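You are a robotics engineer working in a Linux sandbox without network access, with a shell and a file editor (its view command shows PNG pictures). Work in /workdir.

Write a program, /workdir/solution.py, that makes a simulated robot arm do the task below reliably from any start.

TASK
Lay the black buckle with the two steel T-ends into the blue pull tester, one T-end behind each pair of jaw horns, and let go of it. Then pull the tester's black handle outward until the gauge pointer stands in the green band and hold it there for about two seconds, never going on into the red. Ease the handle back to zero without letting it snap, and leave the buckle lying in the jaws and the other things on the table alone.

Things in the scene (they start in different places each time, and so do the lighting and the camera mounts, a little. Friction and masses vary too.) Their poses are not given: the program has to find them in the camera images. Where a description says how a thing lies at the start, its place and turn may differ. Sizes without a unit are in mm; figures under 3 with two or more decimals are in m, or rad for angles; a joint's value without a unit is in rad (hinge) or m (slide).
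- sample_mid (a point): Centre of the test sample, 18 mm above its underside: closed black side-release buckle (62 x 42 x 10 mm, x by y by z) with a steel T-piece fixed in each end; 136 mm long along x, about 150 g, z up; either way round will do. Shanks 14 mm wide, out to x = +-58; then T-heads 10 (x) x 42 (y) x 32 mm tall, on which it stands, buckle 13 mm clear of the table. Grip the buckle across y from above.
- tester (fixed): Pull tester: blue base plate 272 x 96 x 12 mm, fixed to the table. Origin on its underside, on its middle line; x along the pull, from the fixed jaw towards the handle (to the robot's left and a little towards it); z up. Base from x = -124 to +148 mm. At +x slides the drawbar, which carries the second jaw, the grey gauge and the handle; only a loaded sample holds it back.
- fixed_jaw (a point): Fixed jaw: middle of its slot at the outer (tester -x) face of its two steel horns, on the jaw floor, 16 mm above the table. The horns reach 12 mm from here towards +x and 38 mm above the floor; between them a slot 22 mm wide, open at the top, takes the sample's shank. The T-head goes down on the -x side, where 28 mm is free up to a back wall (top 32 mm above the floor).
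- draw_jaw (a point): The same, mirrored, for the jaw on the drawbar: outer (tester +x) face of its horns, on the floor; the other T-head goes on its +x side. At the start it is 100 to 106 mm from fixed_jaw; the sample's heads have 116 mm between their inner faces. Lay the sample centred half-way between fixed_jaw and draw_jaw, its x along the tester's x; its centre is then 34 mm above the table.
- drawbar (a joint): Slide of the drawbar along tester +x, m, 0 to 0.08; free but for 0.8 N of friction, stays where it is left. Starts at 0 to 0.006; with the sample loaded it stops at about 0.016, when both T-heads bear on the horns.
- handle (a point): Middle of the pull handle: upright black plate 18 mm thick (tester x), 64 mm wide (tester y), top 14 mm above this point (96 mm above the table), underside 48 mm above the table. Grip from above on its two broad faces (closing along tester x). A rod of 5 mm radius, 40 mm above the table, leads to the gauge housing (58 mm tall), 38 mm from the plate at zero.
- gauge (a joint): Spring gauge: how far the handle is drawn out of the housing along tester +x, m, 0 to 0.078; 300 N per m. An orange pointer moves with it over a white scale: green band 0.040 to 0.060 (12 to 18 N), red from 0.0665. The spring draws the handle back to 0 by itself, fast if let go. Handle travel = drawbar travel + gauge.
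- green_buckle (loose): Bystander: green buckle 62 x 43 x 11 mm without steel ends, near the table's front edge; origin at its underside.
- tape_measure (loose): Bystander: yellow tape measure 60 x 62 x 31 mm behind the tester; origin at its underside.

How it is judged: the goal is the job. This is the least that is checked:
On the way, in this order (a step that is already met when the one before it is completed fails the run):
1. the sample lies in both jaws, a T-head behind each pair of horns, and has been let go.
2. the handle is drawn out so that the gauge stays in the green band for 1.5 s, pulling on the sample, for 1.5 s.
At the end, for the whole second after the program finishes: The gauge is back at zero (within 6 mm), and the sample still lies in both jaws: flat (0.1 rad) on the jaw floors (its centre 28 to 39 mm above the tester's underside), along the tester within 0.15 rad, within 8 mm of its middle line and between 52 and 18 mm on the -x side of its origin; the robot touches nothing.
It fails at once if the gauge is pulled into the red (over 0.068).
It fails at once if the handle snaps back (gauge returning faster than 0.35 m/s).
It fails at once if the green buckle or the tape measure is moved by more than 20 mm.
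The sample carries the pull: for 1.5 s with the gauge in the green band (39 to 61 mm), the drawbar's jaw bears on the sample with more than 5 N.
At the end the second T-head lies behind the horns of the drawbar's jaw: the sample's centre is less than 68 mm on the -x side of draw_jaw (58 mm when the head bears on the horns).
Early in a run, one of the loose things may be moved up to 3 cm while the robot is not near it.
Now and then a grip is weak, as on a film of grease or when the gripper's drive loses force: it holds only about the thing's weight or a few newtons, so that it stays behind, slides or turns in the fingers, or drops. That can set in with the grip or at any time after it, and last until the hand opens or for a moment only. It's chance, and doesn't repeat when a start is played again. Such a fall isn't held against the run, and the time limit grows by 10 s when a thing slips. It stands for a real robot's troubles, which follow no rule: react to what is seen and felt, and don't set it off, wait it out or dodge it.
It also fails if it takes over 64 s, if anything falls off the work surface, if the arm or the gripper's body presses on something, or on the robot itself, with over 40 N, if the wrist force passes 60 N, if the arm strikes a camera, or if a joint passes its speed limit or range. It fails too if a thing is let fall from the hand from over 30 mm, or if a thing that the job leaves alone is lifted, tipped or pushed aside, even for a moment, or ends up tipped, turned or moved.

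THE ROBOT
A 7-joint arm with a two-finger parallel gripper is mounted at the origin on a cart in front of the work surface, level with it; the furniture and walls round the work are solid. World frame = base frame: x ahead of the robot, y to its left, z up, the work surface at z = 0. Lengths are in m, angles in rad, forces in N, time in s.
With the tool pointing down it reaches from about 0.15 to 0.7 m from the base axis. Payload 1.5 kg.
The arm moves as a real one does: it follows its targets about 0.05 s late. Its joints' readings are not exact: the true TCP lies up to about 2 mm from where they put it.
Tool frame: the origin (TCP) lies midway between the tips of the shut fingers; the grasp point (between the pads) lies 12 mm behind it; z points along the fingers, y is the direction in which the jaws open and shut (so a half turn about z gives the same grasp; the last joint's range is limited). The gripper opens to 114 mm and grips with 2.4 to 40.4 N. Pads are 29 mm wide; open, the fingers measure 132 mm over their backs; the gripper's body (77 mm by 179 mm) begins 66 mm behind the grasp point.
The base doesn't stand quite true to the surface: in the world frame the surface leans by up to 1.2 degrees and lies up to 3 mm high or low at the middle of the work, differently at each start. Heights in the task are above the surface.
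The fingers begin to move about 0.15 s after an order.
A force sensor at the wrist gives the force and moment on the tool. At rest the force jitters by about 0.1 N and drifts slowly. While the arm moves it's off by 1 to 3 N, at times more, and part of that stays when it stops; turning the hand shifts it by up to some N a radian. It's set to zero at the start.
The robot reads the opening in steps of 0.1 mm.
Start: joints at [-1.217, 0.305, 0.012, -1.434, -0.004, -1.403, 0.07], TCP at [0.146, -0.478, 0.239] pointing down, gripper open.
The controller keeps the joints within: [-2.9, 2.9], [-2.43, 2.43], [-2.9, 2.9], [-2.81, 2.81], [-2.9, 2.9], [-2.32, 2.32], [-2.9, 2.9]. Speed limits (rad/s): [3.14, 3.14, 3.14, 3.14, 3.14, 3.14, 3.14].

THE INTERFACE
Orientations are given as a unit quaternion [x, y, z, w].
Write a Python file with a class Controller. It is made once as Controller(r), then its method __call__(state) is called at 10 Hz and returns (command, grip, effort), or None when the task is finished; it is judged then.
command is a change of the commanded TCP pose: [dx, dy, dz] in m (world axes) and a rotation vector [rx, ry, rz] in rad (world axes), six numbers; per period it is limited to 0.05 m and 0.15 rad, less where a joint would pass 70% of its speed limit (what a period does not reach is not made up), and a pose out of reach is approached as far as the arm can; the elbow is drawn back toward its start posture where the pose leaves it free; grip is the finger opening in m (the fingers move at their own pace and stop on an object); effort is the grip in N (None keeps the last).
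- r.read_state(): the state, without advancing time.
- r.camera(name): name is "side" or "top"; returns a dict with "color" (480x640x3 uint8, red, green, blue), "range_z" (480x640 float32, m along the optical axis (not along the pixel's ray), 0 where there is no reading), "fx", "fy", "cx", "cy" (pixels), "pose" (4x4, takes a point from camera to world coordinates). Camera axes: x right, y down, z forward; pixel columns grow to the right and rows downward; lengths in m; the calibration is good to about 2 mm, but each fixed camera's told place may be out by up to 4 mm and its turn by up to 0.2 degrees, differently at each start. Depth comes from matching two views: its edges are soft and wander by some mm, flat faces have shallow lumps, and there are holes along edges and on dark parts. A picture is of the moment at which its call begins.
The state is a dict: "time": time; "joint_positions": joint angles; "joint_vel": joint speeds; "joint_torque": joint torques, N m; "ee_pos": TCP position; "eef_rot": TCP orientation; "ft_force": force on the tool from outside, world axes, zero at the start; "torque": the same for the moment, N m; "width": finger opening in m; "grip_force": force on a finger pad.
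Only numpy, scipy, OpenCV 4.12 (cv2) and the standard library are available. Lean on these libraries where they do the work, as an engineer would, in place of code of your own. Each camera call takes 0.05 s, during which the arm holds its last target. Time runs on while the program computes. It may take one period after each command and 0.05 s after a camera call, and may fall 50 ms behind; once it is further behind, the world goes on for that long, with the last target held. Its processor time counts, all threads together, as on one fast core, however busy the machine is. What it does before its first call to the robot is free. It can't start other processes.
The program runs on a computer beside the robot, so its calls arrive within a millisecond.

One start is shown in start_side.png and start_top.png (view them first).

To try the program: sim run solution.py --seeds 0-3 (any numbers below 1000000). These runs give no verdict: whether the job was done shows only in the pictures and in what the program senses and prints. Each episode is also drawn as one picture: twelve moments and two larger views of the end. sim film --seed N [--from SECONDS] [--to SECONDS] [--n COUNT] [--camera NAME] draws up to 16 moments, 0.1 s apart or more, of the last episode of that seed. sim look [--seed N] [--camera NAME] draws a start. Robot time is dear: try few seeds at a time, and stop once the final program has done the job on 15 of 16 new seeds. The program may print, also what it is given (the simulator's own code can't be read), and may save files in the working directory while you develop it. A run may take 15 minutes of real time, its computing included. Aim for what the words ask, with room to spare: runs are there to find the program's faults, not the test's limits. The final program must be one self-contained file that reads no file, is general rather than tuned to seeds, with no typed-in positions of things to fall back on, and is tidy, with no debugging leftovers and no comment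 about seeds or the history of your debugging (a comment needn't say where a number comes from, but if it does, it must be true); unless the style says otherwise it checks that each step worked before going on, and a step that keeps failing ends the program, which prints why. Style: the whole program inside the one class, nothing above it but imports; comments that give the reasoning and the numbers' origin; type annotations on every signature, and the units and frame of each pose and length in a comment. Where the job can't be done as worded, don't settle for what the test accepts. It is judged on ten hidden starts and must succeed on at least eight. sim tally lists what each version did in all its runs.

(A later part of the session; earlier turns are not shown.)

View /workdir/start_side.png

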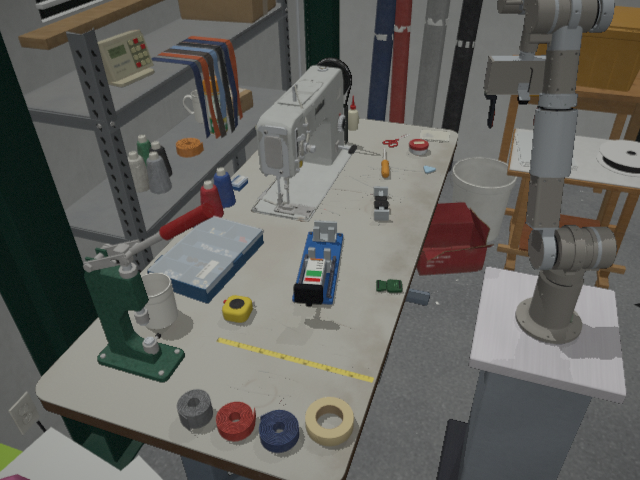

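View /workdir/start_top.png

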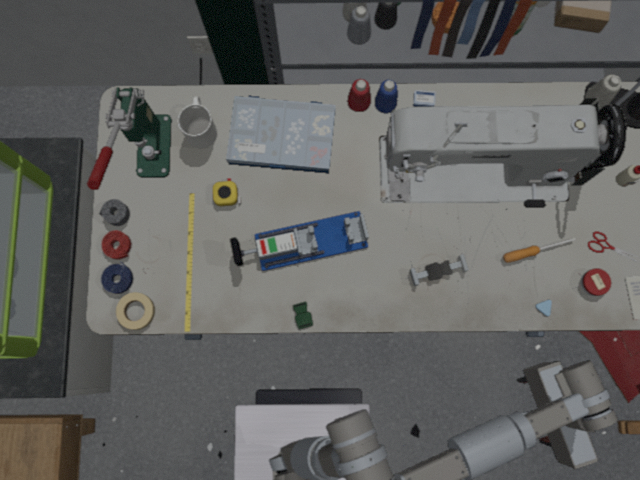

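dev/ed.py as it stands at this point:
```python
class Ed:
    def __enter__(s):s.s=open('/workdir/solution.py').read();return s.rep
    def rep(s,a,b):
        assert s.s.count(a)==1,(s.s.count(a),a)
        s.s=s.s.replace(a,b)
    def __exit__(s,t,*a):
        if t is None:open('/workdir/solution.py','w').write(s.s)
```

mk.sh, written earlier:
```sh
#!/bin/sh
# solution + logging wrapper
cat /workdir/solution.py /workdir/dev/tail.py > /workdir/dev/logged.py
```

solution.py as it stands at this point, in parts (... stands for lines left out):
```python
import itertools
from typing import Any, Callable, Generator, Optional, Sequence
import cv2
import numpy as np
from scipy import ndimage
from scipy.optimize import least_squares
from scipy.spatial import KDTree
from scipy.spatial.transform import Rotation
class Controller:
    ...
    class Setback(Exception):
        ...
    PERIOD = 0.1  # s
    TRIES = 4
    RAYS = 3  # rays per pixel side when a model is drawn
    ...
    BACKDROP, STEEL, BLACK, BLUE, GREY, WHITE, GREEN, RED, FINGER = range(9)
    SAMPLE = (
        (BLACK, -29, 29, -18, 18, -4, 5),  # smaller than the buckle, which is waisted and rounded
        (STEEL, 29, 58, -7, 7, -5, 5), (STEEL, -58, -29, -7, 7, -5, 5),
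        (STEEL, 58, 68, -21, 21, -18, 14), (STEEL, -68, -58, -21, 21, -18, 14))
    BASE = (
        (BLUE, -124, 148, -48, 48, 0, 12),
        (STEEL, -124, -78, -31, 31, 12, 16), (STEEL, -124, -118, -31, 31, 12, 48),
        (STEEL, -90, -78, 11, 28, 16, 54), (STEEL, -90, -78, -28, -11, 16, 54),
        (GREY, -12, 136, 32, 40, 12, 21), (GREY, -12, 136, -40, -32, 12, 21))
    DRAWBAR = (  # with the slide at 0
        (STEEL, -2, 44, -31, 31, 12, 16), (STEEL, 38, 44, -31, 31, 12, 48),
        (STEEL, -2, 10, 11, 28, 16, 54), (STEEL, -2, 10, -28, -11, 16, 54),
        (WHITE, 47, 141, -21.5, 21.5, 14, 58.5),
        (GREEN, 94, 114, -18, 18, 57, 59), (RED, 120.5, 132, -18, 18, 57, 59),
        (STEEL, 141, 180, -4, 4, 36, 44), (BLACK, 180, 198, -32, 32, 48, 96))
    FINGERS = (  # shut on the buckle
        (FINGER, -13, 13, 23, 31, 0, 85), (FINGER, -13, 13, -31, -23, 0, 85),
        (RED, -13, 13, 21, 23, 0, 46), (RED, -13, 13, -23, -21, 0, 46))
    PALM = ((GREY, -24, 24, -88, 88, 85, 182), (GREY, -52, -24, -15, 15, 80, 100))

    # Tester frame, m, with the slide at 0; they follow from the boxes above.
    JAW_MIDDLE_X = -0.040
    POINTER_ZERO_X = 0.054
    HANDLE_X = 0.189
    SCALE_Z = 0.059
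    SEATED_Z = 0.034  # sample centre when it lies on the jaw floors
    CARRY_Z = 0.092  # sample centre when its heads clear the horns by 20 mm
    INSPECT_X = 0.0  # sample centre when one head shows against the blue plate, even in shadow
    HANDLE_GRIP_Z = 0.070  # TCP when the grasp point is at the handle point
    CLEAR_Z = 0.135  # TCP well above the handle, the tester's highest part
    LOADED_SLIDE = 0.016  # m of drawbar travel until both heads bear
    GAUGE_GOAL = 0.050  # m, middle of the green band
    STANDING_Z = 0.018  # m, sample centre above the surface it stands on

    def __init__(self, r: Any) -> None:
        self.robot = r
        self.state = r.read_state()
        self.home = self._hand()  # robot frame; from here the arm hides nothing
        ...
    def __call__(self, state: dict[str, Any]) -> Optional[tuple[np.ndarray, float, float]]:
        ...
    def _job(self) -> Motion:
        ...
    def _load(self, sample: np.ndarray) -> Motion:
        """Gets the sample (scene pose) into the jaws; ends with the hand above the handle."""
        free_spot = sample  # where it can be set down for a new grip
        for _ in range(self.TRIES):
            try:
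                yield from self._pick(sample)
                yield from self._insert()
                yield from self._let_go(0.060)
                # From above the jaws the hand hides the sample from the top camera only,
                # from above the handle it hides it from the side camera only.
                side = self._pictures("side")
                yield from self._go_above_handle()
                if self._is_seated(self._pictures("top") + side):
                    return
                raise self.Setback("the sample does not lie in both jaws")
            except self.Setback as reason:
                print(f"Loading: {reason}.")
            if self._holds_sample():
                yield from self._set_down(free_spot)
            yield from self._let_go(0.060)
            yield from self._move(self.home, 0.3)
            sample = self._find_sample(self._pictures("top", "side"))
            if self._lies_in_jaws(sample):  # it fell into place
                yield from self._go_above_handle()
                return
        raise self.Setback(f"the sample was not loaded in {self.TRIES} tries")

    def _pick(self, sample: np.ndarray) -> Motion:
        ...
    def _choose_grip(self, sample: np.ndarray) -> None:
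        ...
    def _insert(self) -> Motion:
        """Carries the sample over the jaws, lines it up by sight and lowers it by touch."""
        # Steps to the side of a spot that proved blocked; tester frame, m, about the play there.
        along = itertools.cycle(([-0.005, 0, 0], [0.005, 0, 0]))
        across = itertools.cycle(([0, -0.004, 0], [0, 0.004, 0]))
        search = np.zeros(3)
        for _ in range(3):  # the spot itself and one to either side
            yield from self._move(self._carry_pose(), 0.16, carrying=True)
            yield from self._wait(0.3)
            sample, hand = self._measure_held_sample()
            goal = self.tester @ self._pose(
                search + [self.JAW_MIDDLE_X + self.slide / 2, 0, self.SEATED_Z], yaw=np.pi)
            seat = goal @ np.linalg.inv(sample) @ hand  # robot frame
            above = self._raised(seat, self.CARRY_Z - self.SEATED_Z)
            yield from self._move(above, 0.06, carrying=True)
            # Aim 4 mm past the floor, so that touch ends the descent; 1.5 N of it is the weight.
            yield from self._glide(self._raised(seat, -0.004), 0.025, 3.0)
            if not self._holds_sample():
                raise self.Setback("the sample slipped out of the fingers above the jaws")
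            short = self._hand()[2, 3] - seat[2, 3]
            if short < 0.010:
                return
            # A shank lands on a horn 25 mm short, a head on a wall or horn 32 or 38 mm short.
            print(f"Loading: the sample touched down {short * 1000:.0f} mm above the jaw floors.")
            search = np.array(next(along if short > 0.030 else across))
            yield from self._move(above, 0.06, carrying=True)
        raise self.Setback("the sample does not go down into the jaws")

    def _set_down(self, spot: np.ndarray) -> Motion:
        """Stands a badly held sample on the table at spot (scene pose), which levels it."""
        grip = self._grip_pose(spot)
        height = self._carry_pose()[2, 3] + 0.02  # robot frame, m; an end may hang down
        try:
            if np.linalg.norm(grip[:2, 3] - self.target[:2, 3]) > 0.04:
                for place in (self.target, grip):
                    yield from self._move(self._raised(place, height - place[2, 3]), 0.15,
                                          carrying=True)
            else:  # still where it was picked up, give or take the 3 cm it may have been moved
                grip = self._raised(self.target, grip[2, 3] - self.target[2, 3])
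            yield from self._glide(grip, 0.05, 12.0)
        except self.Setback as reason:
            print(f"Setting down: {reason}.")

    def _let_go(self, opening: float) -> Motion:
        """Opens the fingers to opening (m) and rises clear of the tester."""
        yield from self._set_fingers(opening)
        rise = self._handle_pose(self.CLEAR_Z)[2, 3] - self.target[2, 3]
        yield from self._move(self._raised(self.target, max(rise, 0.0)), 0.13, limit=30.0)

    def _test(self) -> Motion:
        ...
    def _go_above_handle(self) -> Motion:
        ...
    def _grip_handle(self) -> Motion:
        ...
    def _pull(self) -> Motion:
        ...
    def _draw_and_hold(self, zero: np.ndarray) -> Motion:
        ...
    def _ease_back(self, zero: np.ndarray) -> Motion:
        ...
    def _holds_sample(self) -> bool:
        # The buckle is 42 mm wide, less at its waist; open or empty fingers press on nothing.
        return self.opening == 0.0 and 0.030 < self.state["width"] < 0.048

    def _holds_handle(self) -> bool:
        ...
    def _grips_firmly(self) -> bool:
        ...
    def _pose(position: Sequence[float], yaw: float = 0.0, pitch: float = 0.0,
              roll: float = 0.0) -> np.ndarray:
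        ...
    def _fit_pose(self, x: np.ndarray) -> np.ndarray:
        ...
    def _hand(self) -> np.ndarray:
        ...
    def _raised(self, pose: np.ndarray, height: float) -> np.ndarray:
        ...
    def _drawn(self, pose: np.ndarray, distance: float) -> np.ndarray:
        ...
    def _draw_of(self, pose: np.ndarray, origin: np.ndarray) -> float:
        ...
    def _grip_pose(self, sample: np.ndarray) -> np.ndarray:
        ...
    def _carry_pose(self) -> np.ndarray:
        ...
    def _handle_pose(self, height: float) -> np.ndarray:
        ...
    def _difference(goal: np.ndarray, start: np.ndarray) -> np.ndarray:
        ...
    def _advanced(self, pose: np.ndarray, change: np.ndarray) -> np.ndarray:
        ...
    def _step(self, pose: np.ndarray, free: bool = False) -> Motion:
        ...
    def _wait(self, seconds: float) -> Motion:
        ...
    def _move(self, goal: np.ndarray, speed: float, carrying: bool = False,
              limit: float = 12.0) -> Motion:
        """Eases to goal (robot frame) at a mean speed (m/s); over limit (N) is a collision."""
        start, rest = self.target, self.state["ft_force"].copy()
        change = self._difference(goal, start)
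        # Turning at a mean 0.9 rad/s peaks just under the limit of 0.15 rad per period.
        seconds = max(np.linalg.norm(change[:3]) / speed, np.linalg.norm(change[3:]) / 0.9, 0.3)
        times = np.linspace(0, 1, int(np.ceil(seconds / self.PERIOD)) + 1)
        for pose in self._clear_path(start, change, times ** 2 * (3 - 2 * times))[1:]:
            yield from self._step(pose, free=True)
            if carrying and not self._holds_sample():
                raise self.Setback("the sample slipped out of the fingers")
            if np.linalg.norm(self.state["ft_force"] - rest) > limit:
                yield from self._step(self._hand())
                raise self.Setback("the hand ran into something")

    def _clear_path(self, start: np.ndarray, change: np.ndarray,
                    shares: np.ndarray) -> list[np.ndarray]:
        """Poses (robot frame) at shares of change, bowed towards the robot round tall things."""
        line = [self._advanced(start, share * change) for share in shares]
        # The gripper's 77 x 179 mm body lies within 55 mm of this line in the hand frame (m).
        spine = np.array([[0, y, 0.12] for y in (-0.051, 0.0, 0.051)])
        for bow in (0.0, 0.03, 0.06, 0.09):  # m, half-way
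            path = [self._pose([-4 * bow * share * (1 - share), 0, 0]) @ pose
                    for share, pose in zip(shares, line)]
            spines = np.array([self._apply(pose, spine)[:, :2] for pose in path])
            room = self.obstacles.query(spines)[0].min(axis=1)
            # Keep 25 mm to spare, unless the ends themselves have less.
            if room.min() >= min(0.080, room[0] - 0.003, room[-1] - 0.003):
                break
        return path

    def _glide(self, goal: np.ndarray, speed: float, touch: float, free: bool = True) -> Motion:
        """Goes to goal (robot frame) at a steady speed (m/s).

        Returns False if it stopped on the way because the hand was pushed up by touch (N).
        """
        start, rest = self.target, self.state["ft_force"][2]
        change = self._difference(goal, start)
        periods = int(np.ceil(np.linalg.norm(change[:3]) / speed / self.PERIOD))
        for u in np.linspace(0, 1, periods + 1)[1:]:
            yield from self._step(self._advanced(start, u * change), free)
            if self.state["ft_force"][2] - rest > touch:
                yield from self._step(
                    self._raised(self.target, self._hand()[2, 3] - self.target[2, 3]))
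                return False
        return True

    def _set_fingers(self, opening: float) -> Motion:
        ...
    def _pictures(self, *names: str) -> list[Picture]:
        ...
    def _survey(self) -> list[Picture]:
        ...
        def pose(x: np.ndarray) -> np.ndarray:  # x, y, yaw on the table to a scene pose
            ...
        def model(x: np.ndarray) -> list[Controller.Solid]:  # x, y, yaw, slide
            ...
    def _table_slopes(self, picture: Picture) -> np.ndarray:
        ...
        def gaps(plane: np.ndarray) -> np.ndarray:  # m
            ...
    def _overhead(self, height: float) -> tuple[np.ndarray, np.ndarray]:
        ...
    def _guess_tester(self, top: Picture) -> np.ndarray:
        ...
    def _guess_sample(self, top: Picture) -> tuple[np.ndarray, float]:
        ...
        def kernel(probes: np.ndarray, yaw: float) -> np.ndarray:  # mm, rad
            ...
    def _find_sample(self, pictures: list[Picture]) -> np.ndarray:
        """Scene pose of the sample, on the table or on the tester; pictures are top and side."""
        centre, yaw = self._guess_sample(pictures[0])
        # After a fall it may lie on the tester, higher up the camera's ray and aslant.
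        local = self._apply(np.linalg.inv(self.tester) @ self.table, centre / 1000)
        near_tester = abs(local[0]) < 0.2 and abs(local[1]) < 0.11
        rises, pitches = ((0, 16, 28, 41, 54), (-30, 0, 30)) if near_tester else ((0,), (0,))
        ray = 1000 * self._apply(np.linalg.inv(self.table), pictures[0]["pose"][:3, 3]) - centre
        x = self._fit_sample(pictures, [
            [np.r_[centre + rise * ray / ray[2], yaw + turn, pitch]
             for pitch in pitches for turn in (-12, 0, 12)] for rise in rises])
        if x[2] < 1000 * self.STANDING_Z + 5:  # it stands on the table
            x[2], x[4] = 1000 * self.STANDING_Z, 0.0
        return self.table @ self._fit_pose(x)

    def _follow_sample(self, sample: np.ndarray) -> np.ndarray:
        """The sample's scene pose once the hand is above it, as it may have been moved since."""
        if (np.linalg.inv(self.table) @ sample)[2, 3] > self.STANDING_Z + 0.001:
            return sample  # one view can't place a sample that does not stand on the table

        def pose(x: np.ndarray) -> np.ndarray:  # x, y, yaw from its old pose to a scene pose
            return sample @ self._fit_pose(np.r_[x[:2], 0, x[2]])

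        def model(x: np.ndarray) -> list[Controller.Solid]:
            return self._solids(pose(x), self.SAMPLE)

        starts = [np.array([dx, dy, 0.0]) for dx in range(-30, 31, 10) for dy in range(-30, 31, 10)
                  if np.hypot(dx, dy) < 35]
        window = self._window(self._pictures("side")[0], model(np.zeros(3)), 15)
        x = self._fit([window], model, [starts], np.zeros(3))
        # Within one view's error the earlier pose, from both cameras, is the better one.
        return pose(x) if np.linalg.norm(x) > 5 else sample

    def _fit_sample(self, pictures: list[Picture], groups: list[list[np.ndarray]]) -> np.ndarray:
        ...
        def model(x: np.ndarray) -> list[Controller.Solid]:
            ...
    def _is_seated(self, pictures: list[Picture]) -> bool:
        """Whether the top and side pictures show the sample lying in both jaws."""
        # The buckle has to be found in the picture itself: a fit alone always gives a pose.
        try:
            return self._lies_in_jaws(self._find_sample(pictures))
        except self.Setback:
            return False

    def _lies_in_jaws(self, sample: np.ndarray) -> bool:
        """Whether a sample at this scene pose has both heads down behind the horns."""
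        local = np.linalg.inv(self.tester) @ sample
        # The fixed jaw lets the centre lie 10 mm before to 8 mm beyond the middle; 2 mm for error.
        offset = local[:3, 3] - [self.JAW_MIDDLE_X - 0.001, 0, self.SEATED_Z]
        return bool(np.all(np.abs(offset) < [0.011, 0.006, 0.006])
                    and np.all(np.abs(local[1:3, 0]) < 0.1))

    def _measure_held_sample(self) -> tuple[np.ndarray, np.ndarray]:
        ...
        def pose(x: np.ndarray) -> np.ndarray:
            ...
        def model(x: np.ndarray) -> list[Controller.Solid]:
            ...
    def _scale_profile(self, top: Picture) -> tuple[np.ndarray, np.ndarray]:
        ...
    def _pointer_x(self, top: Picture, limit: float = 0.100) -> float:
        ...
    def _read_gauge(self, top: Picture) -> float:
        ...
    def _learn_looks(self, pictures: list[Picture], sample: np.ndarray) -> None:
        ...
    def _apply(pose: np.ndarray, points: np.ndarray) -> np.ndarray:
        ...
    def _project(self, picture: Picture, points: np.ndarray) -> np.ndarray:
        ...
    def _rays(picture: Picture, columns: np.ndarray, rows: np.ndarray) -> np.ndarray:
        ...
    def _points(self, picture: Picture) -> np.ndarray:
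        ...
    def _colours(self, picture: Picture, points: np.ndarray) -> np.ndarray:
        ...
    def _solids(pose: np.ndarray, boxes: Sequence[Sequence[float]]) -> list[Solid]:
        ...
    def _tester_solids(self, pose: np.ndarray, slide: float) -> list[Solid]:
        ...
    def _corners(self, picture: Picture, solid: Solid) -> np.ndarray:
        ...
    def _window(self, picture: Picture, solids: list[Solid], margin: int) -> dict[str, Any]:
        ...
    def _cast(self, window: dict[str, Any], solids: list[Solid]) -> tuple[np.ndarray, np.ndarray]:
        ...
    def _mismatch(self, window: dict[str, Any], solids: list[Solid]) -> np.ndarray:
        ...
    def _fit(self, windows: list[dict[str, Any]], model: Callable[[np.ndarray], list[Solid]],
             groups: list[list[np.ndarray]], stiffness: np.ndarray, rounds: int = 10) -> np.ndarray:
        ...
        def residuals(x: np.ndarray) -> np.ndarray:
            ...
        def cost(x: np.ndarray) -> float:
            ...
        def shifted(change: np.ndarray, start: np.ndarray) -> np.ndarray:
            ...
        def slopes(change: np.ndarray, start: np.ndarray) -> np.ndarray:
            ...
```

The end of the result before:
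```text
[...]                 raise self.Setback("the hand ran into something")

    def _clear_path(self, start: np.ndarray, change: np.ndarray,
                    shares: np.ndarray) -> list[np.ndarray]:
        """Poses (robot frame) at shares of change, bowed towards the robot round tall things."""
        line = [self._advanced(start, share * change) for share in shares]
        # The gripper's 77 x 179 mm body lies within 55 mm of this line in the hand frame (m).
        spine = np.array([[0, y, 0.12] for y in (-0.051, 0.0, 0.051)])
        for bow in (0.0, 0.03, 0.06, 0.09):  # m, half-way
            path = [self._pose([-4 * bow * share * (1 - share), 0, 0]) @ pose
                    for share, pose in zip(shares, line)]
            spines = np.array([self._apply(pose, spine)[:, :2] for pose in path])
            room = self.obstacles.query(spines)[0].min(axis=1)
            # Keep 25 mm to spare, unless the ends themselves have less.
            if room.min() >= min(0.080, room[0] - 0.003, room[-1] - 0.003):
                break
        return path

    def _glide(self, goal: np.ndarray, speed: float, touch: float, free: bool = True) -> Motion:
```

```bash
cd /workdir/dev; python3 - <<'E'
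from ed import Ed
s=open('/workdir/solution.py').read()
def between(a,b):i=s.index(a);return s[i:s.index(b,i)]
with Ed() as rep:
    rep(between('        grip = self._grip_pose(spot)','    def _let_go'),'''        grip = self._grip_pose(spot)
        height = self._carry_pose()[2, 3] + 0.02  # robot frame, m; an end may hang down
        # Within 4 cm it is still where it was picked up, which may be 3 cm from where it was seen.
        if np.linalg.norm(grip[:2, 3] - self.target[:2, 3]) > 0.04:
            try:
                for place in (self.target, grip):
                    yield from self._move(self._raised(place, height - place[2, 3]), 0.15,
                                          carrying=True)
            except self.Setback as reason:
                print(f"Setting down: {reason}.")
        if self._holds_sample():  # wherever the hand got to, never let go in mid-air
            yield from self._glide(self._raised(self.target, grip[2, 3] - self.target[2, 3]),
                                   0.05, 12.0)

''')
    rep('''        free_spot = sample  # where it can be set down for a new grip
        for _ in range(self.TRIES):
''','''        free_spot = sample  # where it can be set down for a new grip
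        for _ in range(self.TRIES):
            if self._stands_on_table(sample):
                free_spot = sample
''')
    rep("        if (np.linalg.inv(self.table) @ sample)[2, 3] > self.STANDING_Z + 0.001:\n","        if not self._stands_on_table(sample):\n")
    rep('''    def _lies_in_jaws(self''','''    def _stands_on_table(self, sample: np.ndarray) -> bool:
        """Whether a sample at this scene pose stands on the table rather than on the tester."""
        return bool((np.linalg.inv(self.table) @ sample)[2, 3] < self.STANDING_Z + 0.005)

    def _lies_in_jaws(self''')
    rep("if x[2] < 1000 * self.STANDING_Z + 5:  # it stands on the table","if self._stands_on_table(self.table @ self._fit_pose(x)):  # then height and pitch are known")
    rep('''tester frame, m, about the play there.
        along = itertools.cycle(([-0.005, 0, 0], [0.005, 0, 0]))
        across = itertools.cycle(([0, -0.004, 0], [0, 0.004, 0]))''','''tester frame, m. They stay within the
        # play (5 mm along, 4 mm across) in case the new measurement is right by itself.
        along = itertools.cycle(([-0.004, 0, 0], [0.004, 0, 0]))
        across = itertools.cycle(([0, -0.003, 0], [0, 0.003, 0]))''')
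    rep(between("        for bow in (0.0","    def _glide"),'''        paths, rooms = [], []
        for bow in (0.0, 0.03, 0.06, 0.09):  # m, half-way
            path = [self._pose([-4 * bow * share * (1 - share), 0, 0]) @ pose
                    for share, pose in zip(shares, line)]
            spines = np.array([self._apply(pose, spine)[:, :2] for pose in path])
            paths.append(path)
            rooms.append(min(self.obstacles.query(spines)[0].min(), 0.080))  # 25 mm spare will do
        # The straightest path that has about as much room as any.
        return next(path for path, room in zip(paths, rooms) if room > max(rooms) - 0.003)

''')
    rep("        # The buckle is 42 mm wide, less at its waist; open or empty fingers press on nothing.\n","        # Fingers ordered shut stop on the buckle, which is 42 mm wide and less at its waist.\n")
    rep("    # Tester frame, m, with the slide at 0; they follow from the boxes above.\n","    # Places in the tester frame, m, with the slide at 0.\n")
    rep("    LOADED_SLIDE =","\n    LOADED_SLIDE =")
    rep("    JAW_MIDDLE_X = -0.040\n    POINTER_ZERO_X = 0.054\n","    JAW_MIDDLE_X = -0.040  # half-way between the horns' outer faces\n    POINTER_ZERO_X = 0.054  # 40 mm short of the green band\n")
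E
cat > inj2.py <<'E'

Logged=Controller
class Controller(Logged):
    Solid=Base.Solid
    def _measure_held_sample(s):
        S,H=super()._measure_held_sample()
        bias=[0,.0058,0] if s.tester[0,3]<.55 else [.0085,0,0]
        return s._pose(s.tester[:3,:3]@bias)@S,H
E
sh mk.sh; cat logged.py inj2.py > injected.py; cd ..; awk 'length>100' solution.py; sim run dev/injected.py --seeds 0-1
```

```text
seed 0: ran (37.94 s, 4.24 s of it while the program computed)
  peaks (forces smoothed over 0.04 s; joint_speed as a share of its limit): {'wrist_N': 17.35, 'joint_speed': 0.45}
  printed:
    0.5 tester [595.2 -46.8   0.1 175.7  -1.2] d 5.4
    0.7 sample [ 431.4 -224.2   15.9  -23.8    0.3] local [-143.8  193.8   18.  -199.6    0. ]
    8.1 held [   1.1   -1.8   93.6 -314.1   -0.1] aim -37.3 err [1.3 1.2 0.1] inhand [-0.5  0.  11.3  0.   0. ] w 42.3
    Loading: the sample touched down 37 mm above the jaw floors.
    11.5 held [  -0.6   -0.    92.9 -314.1   -0. ] aim -37.3 err [1.5 0.7 0.1] inhand [-0.2 -0.  10.9  0.   0. ] w 42.3
    Loading: the sample touched down 35 mm above the jaw floors.
    15.2 held [   4.2   -0.6   94.5 -313.6    0.1] aim -37.3 err [1.  2.8 1.1] inhand [ 0.4  0.  11.2  0.   0. ] w 42.3
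    22.8 sample [ 602.6  -89.3   34.6 -138.5    0.7] local [-42.7   0.5  35.  314.1  -0.5]
    36.6 sample [ 600.7  -79.    33.4 -138.3    0.8] local [ -32.2    0.5   33.7 -314.    -0.3]
    Done: sample tested, gauge at zero, sample left in the jaws.
    gauge [35.  38.5 41.  42.  43.  44.  45.  46.  47.  46.5 48.  48.5 49.  49.5 50.  50.  50.  50.  -0.5]
    /workdir/dev/run_595_-46.pkl
seed 1: ran (67.52 s, 6.32 s of it while the program computed)
  peaks (forces smoothed over 0.04 s; joint_speed as a share of its limit): {'wrist_N': 22.77, 'joint_speed': 0.58}
  printed:
    0.7 tester [505.2 -34.1   0.  212.7  -0.7] d 0.2
    0.9 sample [ 416.5 -323.8   19.5  122.     0.6] local [-199.   228.5   18.   -90.8    0. ]
    8.2 held [ -2.    2.   91.6 313.8   0. ] aim -39.9 err [-0.6  0.4  1.1] inhand [0.9 0.  8.9 0.  0. ] w 42.4
    Loading: the sample touched down 22 mm above the jaw floors.
    12.2 held [ -2.9   1.1  92.2 313.6  -0.1] aim -39.9 err [-0.6  0.3  1.5] inhand [0.9 0.  8.3 0.  0. ] w 42.4
    Loading: the sample touched down 22 mm above the jaw floors.
    Loading: the hand ran into something.
    22.2 sample [ 415.2 -323.1   19.5  122.3    0.6] local [-197.8  229.2   18.   -90.4    0. ]
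    Loading: the sample slipped out of the fingers.
    29.3 sample [ 410.9 -320.8   19.6  122.6    0.6] local [-193.5  231.7   18.   -90.1    0. ]
    36.6 held [ -2.8   1.4  90.9 313.8   0. ] aim -39.9 err [-0.7  0.8  2. ] inhand [ 1.6  0.   8.6 -0.   0. ] w 42.4
    Loading: the sample touched down 25 mm above the jaw floors.
    40.6 held [ -3.6   1.1  89.8 313.9  -0.1] aim -39.9 err [-0.8  0.9  2.8] inhand [1.9 0.  5.5 0.  0. ] w 42.4
    Loading: the sample touched down 23 mm above the jaw floors.
    44.7 held [ -3.1  -0.1  89.2 313.9  -0.1] aim -39.9 err [-1.1  1.5  2.7] inhand [ 2.8  0.   6.  -0.   0. ] w 42.4
    52.8 sample [ 529.7  -65.4   32.7 -102.1    0.7] local [-39.3  -3.9  33.1 313.5  -0. ]
    66.2 sample [ 525.7  -59.4   33.3 -101.     0.8] local [ -32.1   -3.7   33.5 -313.7    0.1]
    Done: sample tested, gauge at zero, sample left in the jaws.
    gauge [37.  40.5 42.  43.5 44.5 46.  46.5 47.5 48.  49.  49.5 49.5 50.  50.  50.  50.  -0. ]
    /workdir/dev/run_505_-34.pkl
seed 0 drawn, picture: /workdir/pics/film_23_0.png
seed 1 drawn, picture: /workdir/pics/film_23_1.png
2 run
```

```bash
cd /workdir/dev; python3 - <<'E'
from ed import Ed
with Ed() as rep:
    rep('''        """Eases to goal (robot frame) at a mean speed (m/s); over limit (N) is a collision."""
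        start, rest = self.target, self.state["ft_force"].copy()
''','''        """Eases to goal (robot frame) at a mean speed (m/s).

        A force that grows by over limit (N) is a collision; one that falls is a contact ending.
        """
        start, rest = self.target, np.linalg.norm(self.state["ft_force"])
''')
    rep('np.linalg.norm(self.state["ft_force"] - rest) > limit','np.linalg.norm(self.state["ft_force"]) - rest > limit')
E
cd ..; sim run solution.py --seeds 200-207
```

```text
seed 200: ran (31.53 s, 3.88 s of it while the program computed)
  peaks (forces smoothed over 0.04 s; joint_speed as a share of its limit): {'wrist_N': 17.44, 'joint_speed': 0.58}
  printed:
    Done: sample tested, gauge at zero, sample left in the jaws.
seed 201: ran (31.72 s, 3.48 s of it while the program computed)
  peaks (forces smoothed over 0.04 s; joint_speed as a share of its limit): {'wrist_N': 17.27, 'joint_speed': 0.41}
  printed:
    Done: sample tested, gauge at zero, sample left in the jaws.
seed 202: ran (31.21 s, 3.76 s of it while the program computed)
  peaks (forces smoothed over 0.04 s; joint_speed as a share of its limit): {'wrist_N': 21.39, 'joint_speed': 0.31}
  printed:
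    Done: sample tested, gauge at zero, sample left in the jaws.
seed 203: ran (39.43 s, 4.38 s of it while the program computed)
  peaks (forces smoothed over 0.04 s; joint_speed as a share of its limit): {'wrist_N': 17.01, 'joint_speed': 0.34}
  printed:
    Loading: the sample does not lie in both jaws.
    Done: sample tested, gauge at zero, sample left in the jaws.
seed 204: ran (33.28 s, 4.38 s of it while the program computed)
  peaks (forces smoothed over 0.04 s; joint_speed as a share of its limit): {'wrist_N': 17.96, 'joint_speed': 0.33}
  printed:
    Done: sample tested, gauge at zero, sample left in the jaws.
seed 205: ran (30.47 s, 4.08 s of it while the program computed)
  peaks (forces smoothed over 0.04 s; joint_speed as a share of its limit): {'wrist_N': 21.9, 'joint_speed': 0.42}
  printed:
    Done: sample tested, gauge at zero, sample left in the jaws.
seed 206: ran (31.91 s, 3.46 s of it while the program computed)
  peaks (forces smoothed over 0.04 s; joint_speed as a share of its limit): {'wrist_N': 17.7, 'joint_speed': 0.31}
  printed:
    Done: sample tested, gauge at zero, sample left in the jaws.
seed 207: ran (31.08 s, 3.38 s of it while the program computed)
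  peaks (forces smoothed over 0.04 s; joint_speed as a share of its limit): {'wrist_N': 18.8, 'joint_speed': 0.57}
  printed:
    Done: sample tested, gauge at zero, sample left in the jaws.
seed 200 drawn, picture: /workdir/pics/film_31_200.png
seed 201 drawn, picture: /workdir/pics/film_31_201.png
seed 202 drawn, picture: /workdir/pics/film_31_202.png
seed 203 drawn, picture: /workdir/pics/film_31_203.png
seed 204 drawn, picture: /workdir/pics/film_31_204.png
seed 205 drawn, picture: /workdir/pics/film_31_205.png
seed 206 drawn, picture: /workdir/pics/film_31_206.png
seed 207 drawn, picture: /workdir/pics/film_31_207.png
8 run
```

View /workdir/pics/film_31_203.png

```bash
cd /workdir; sim film --seed 203 --from 10 --to 17 --n 8 --camera top; sim film --seed 205 --from 16 --to 27 --n 12 --camera top; sim tally
```

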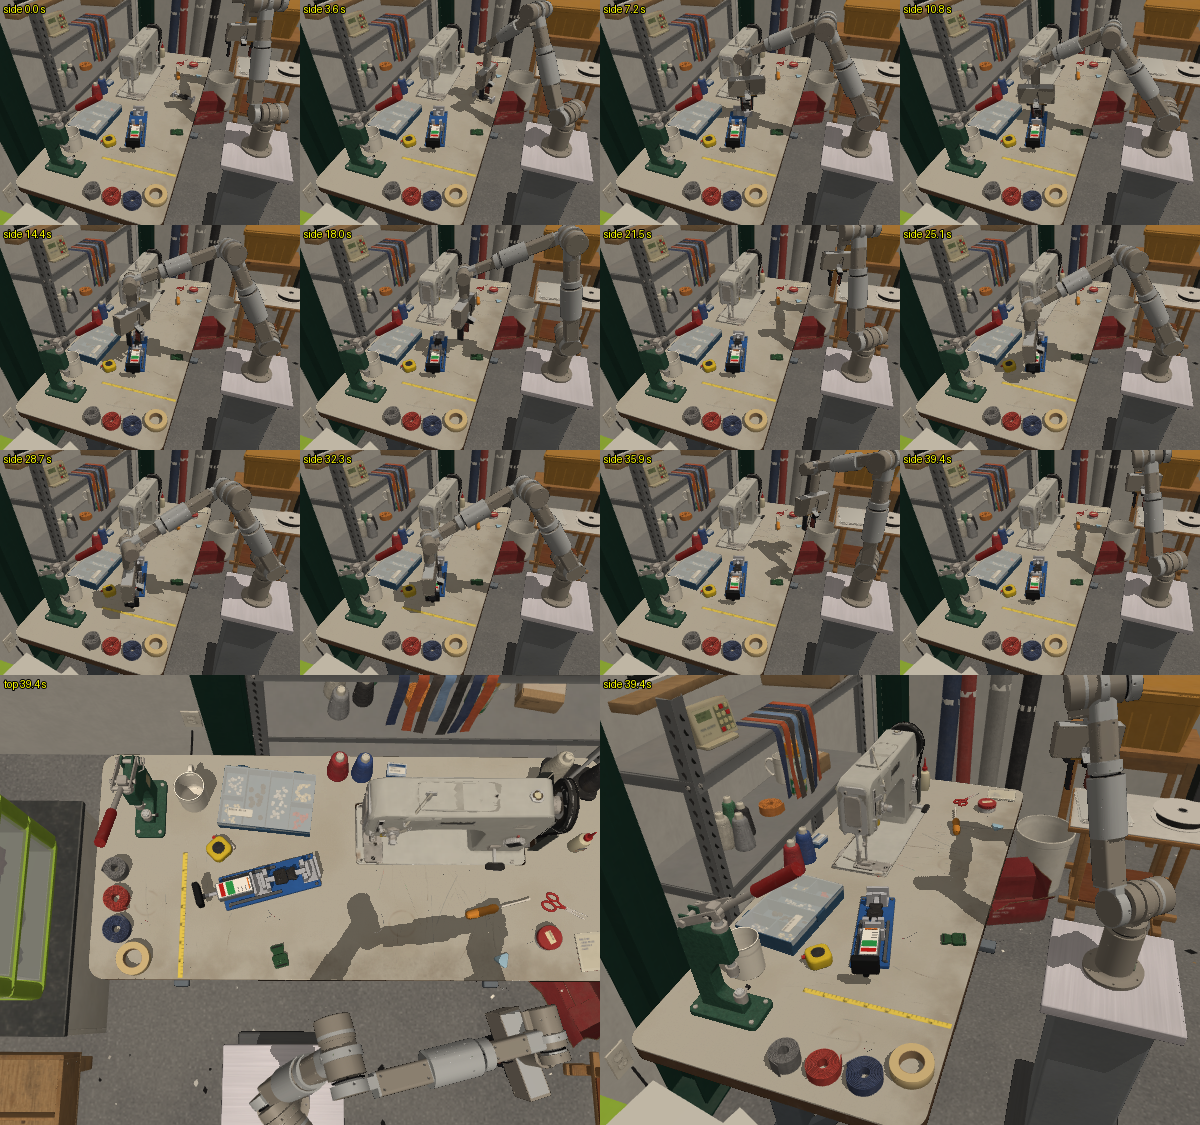

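```text
picture: /workdir/pics/part_0_203.png
picture: /workdir/pics/part_1_205.png
version 1, dev/cap.py: 6 runs, on seeds 0-5; peak wrist force 1 N, highest fall 0 mm, largest shift of a thing to be left alone 0 mm
version 2, dev/ex.py: 1 runs, on seeds 1; peak wrist force 14 N, highest fall 0 mm, largest shift of a thing to be left alone 0 mm
version 3, dev/logged.py: 4 runs, on seeds 0-3; peak wrist force 26 N, highest fall 1 mm, largest shift of a thing to be left alone 0 mm
version 4, dev/logged.py: 4 runs, on seeds 4-7; peak wrist force 17 N, highest fall 0 mm, largest shift of a thing to be left alone 0 mm
version 5, dev/injected.py: 3 runs, on seeds 4-6; peak wrist force 18 N, highest fall 9 mm, largest shift of a thing to be left alone 0 mm
version 6, dev/injected.py: 3 runs, on seeds 2,4-5; peak wrist force 19 N, highest fall 50 mm, largest shift of a thing to be left alone 0 mm
version 7, dev/injected.py: 2 runs, on seeds 0-1; peak wrist force 23 N, highest fall 0 mm, largest shift of a thing to be left alone 0 mm
version 8, solution.py as it stands: 8 runs, on seeds 200-207; peak wrist force 22 N, highest fall 0 mm, largest shift of a thing to be left alone 0 mm
```

View /workdir/pics/part_0_203.png

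View /workdir/pics/part_1_205.png

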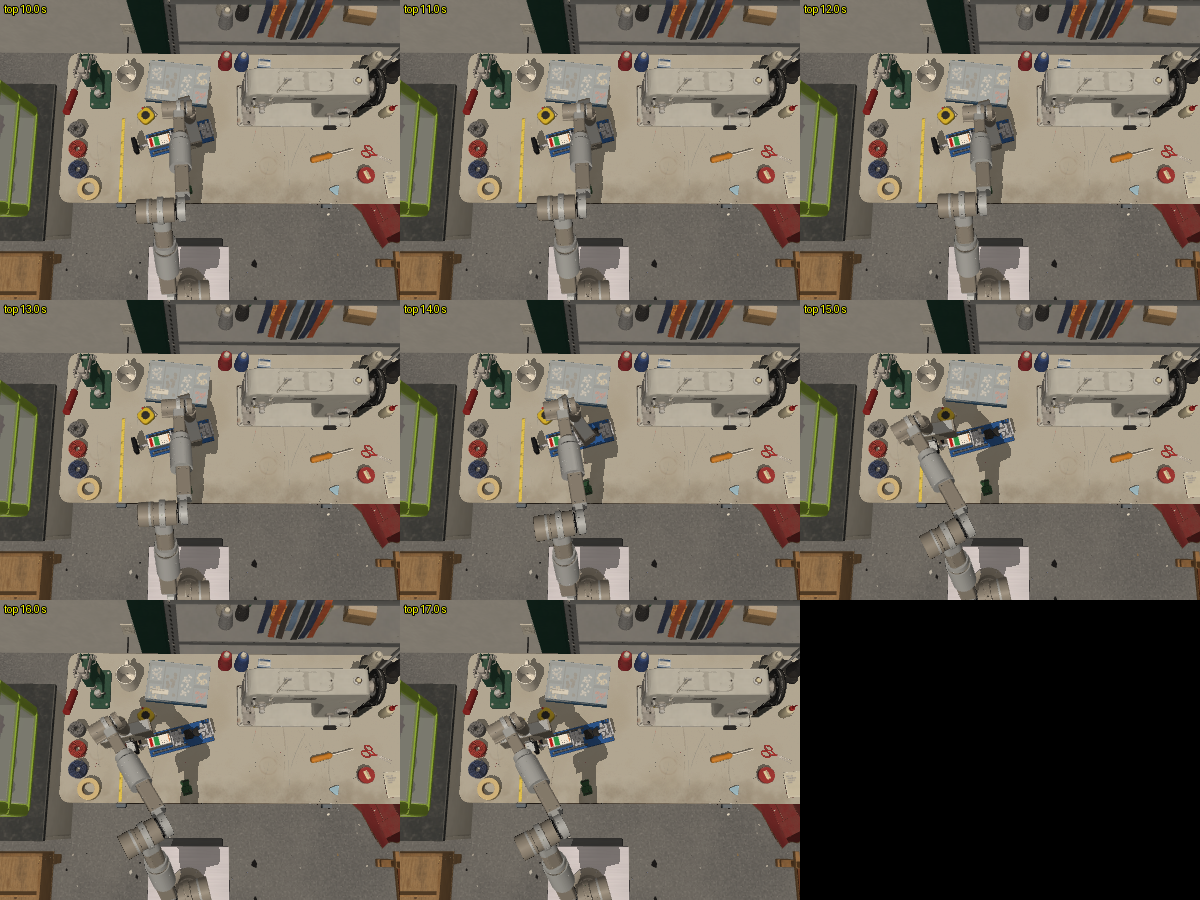

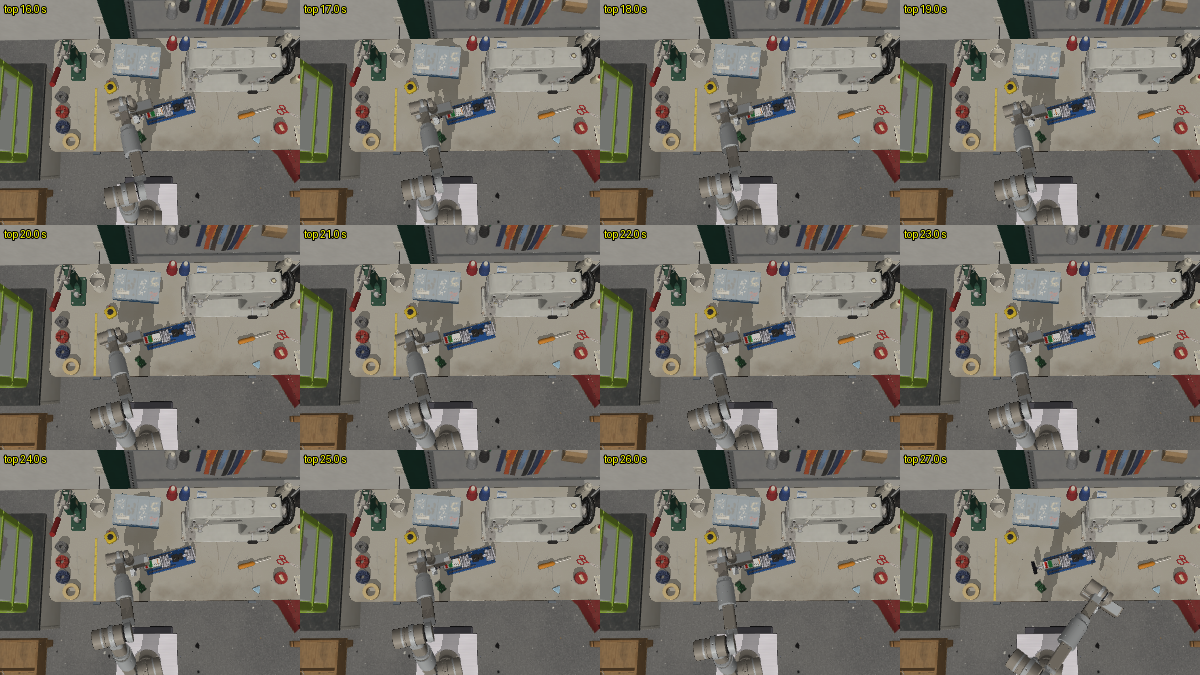

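```bash
cd /workdir; sim run solution.py --seeds 208-215; sim tally | tail -1
```

```text
seed 208: ran (31.61 s, 3.66 s of it while the program computed)
  peaks (forces smoothed over 0.04 s; joint_speed as a share of its limit): {'wrist_N': 18.63, 'joint_speed': 0.34}
  printed:
    Done: sample tested, gauge at zero, sample left in the jaws.
seed 209: ran (34.59 s, 5.54 s of it while the program computed)
  peaks (forces smoothed over 0.04 s; joint_speed as a share of its limit): {'wrist_N': 18.89, 'joint_speed': 0.36}
  printed:
    Done: sample tested, gauge at zero, sample left in the jaws.
seed 210: ran (31.18 s, 3.93 s of it while the program computed)
  peaks (forces smoothed over 0.04 s; joint_speed as a share of its limit): {'wrist_N': 20.72, 'joint_speed': 0.39}
  printed:
    Done: sample tested, gauge at zero, sample left in the jaws.
seed 211: ran (30.49 s, 3.89 s of it while the program computed)
  peaks (forces smoothed over 0.04 s; joint_speed as a share of its limit): {'wrist_N': 19.4, 'joint_speed': 0.52}
  printed:
    Done: sample tested, gauge at zero, sample left in the jaws.
seed 212: ran (40.33 s, 6.72 s of it while the program computed)
  peaks (forces smoothed over 0.04 s; joint_speed as a share of its limit): {'wrist_N': 20.44, 'joint_speed': 0.39}
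  printed:
    Loading: the sample does not lie in both jaws.
    Done: sample tested, gauge at zero, sample left in the jaws.
seed 213: ran (32.8 s, 4.2 s of it while the program computed)
  peaks (forces smoothed over 0.04 s; joint_speed as a share of its limit): {'wrist_N': 17.54, 'joint_speed': 0.31}
  printed:
    Done: sample tested, gauge at zero, sample left in the jaws.
seed 214: ran (33.12 s, 4.62 s of it while the program computed)
  peaks (forces smoothed over 0.04 s; joint_speed as a share of its limit): {'wrist_N': 17.74, 'joint_speed': 0.54}
  printed:
    Done: sample tested, gauge at zero, sample left in the jaws.
seed 215: ran (38.57 s, 6.52 s of it while the program computed)
  peaks (forces smoothed over 0.04 s; joint_speed as a share of its limit): {'wrist_N': 22.35, 'joint_speed': 0.44}
  printed:
    Loading: the sample does not lie in both jaws.
    Done: sample tested, gauge at zero, sample left in the jaws.
seed 208 drawn, picture: /workdir/pics/film_39_208.png
seed 209 drawn, picture: /workdir/pics/film_39_209.png
seed 210 drawn, picture: /workdir/pics/film_39_210.png
seed 211 drawn, picture: /workdir/pics/film_39_211.png
seed 212 drawn, picture: /workdir/pics/film_39_212.png
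seed 213 drawn, picture: /workdir/pics/film_39_213.png
seed 214 drawn, picture: /workdir/pics/film_39_214.png
seed 215 drawn, picture: /workdir/pics/film_39_215.png
8 run
version 8, solution.py as it stands: 16 runs, on seeds 200-215; peak wrist force 22 N, highest fall 1 mm, largest shift of a thing to be left alone 0 mm
```

```bash
cd /workdir; python3 - <<'E'
import cv2,glob,numpy as np
R=[]
for s in range(200,216):
    im=cv2.imread(glob.glob(f'pics/film_*_{s}.png')[0]);t=im[675:,:600].astype(int)
    m=((t[...,0]-t[...,2])>55).astype('u1');m[:140]=0;n,l,st,c=cv2.connectedComponentsWithStats(cv2.dilate(m,np.ones((7,7))));u,v=c[1+st[1:,4].argmax()].astype(int)
    a=cv2.resize(t[v-45:v+45,u-95:u+65].astype('u1'),None,fx=3,fy=3,interpolation=cv2.INTER_CUBIC);cv2.putText(a,str(s),(5,22),0,.7,(0,255,255),2);R.append(a)
cv2.imwrite('dev/a.png',np.vstack([np.hstack(R[i:i+4]) for i in range(0,16,4)]))
cv2.imwrite('dev/b.png',np.vstack([cv2.imread(f'pics/film_39_{s}.png')[:675] for s in(212,215)]))
E
grep -n -i -E 'seed|debug|open\(|lambda' solution.py; wc -l solution.py
```

View /workdir/dev/a.png

View /workdir/dev/b.png

```text
900 solution.py
```

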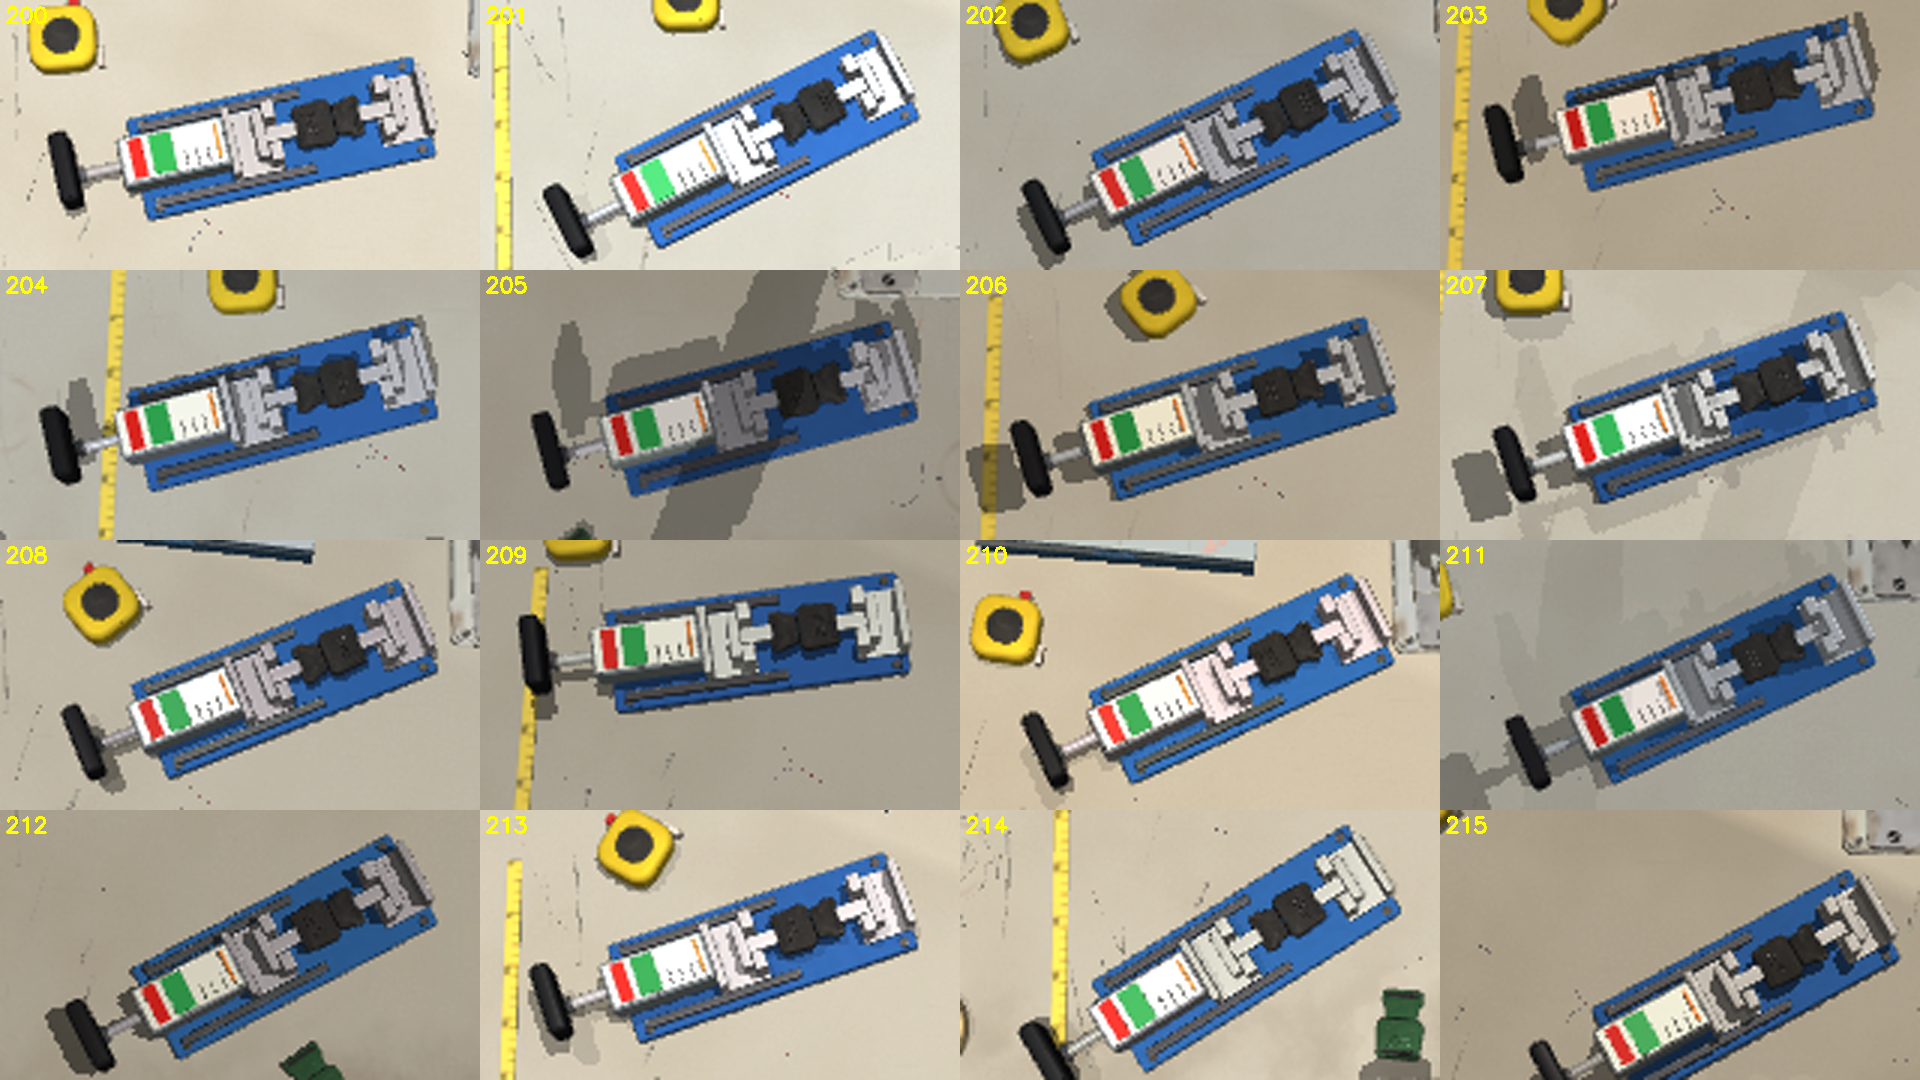

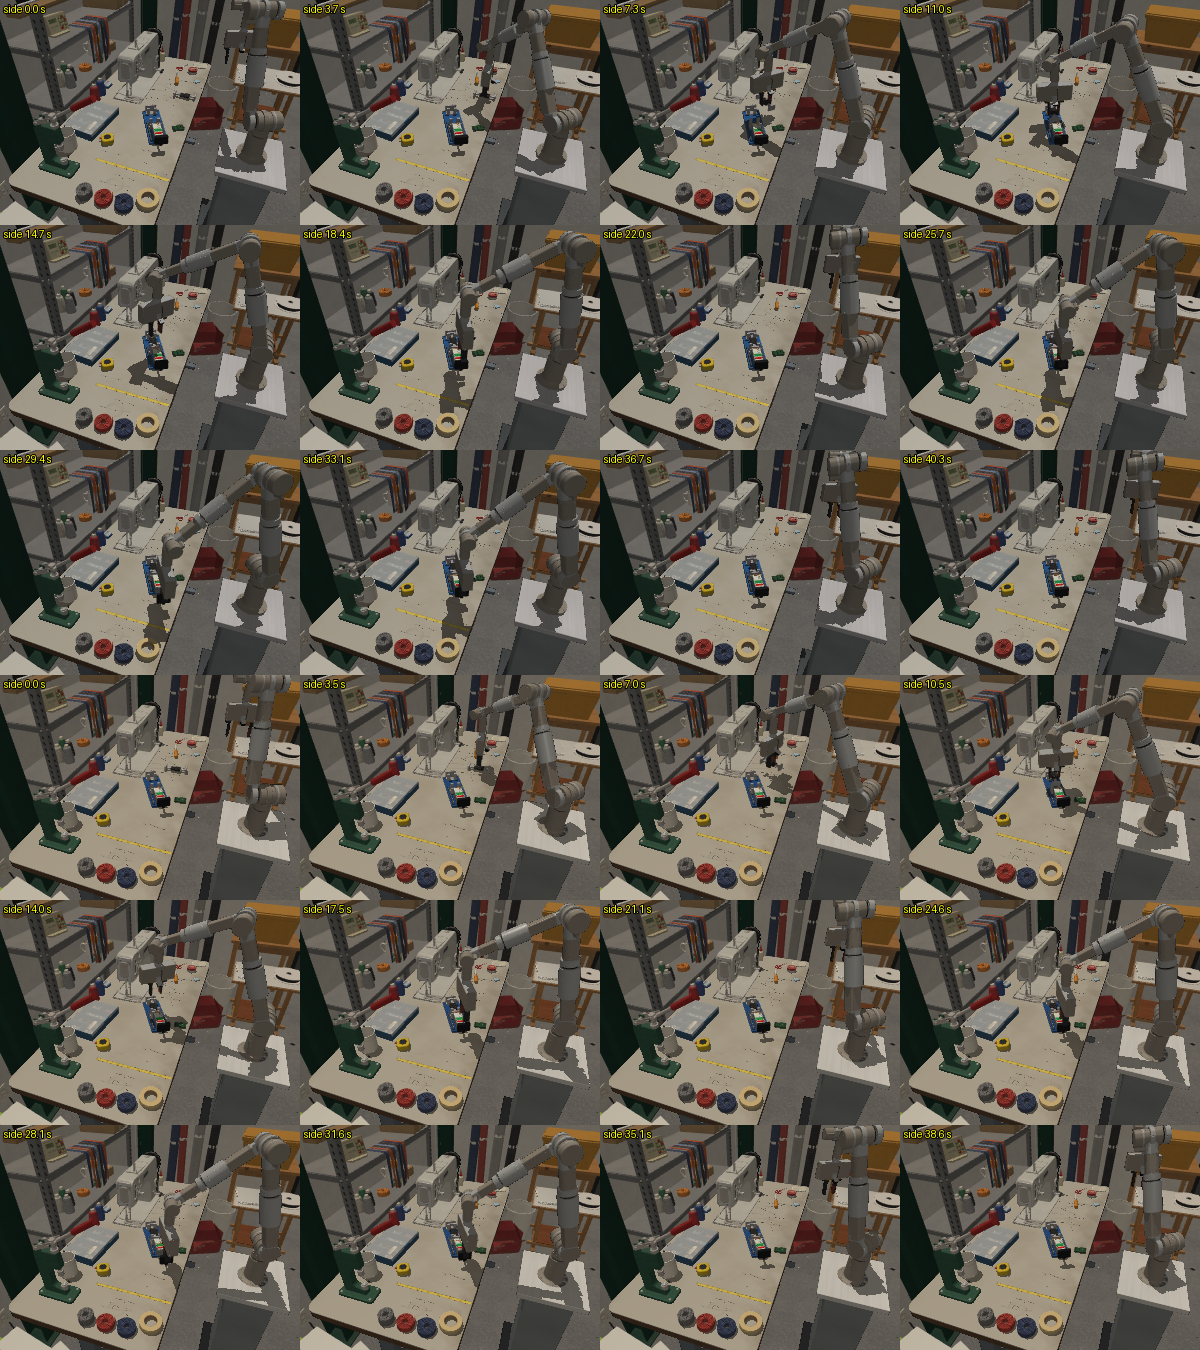

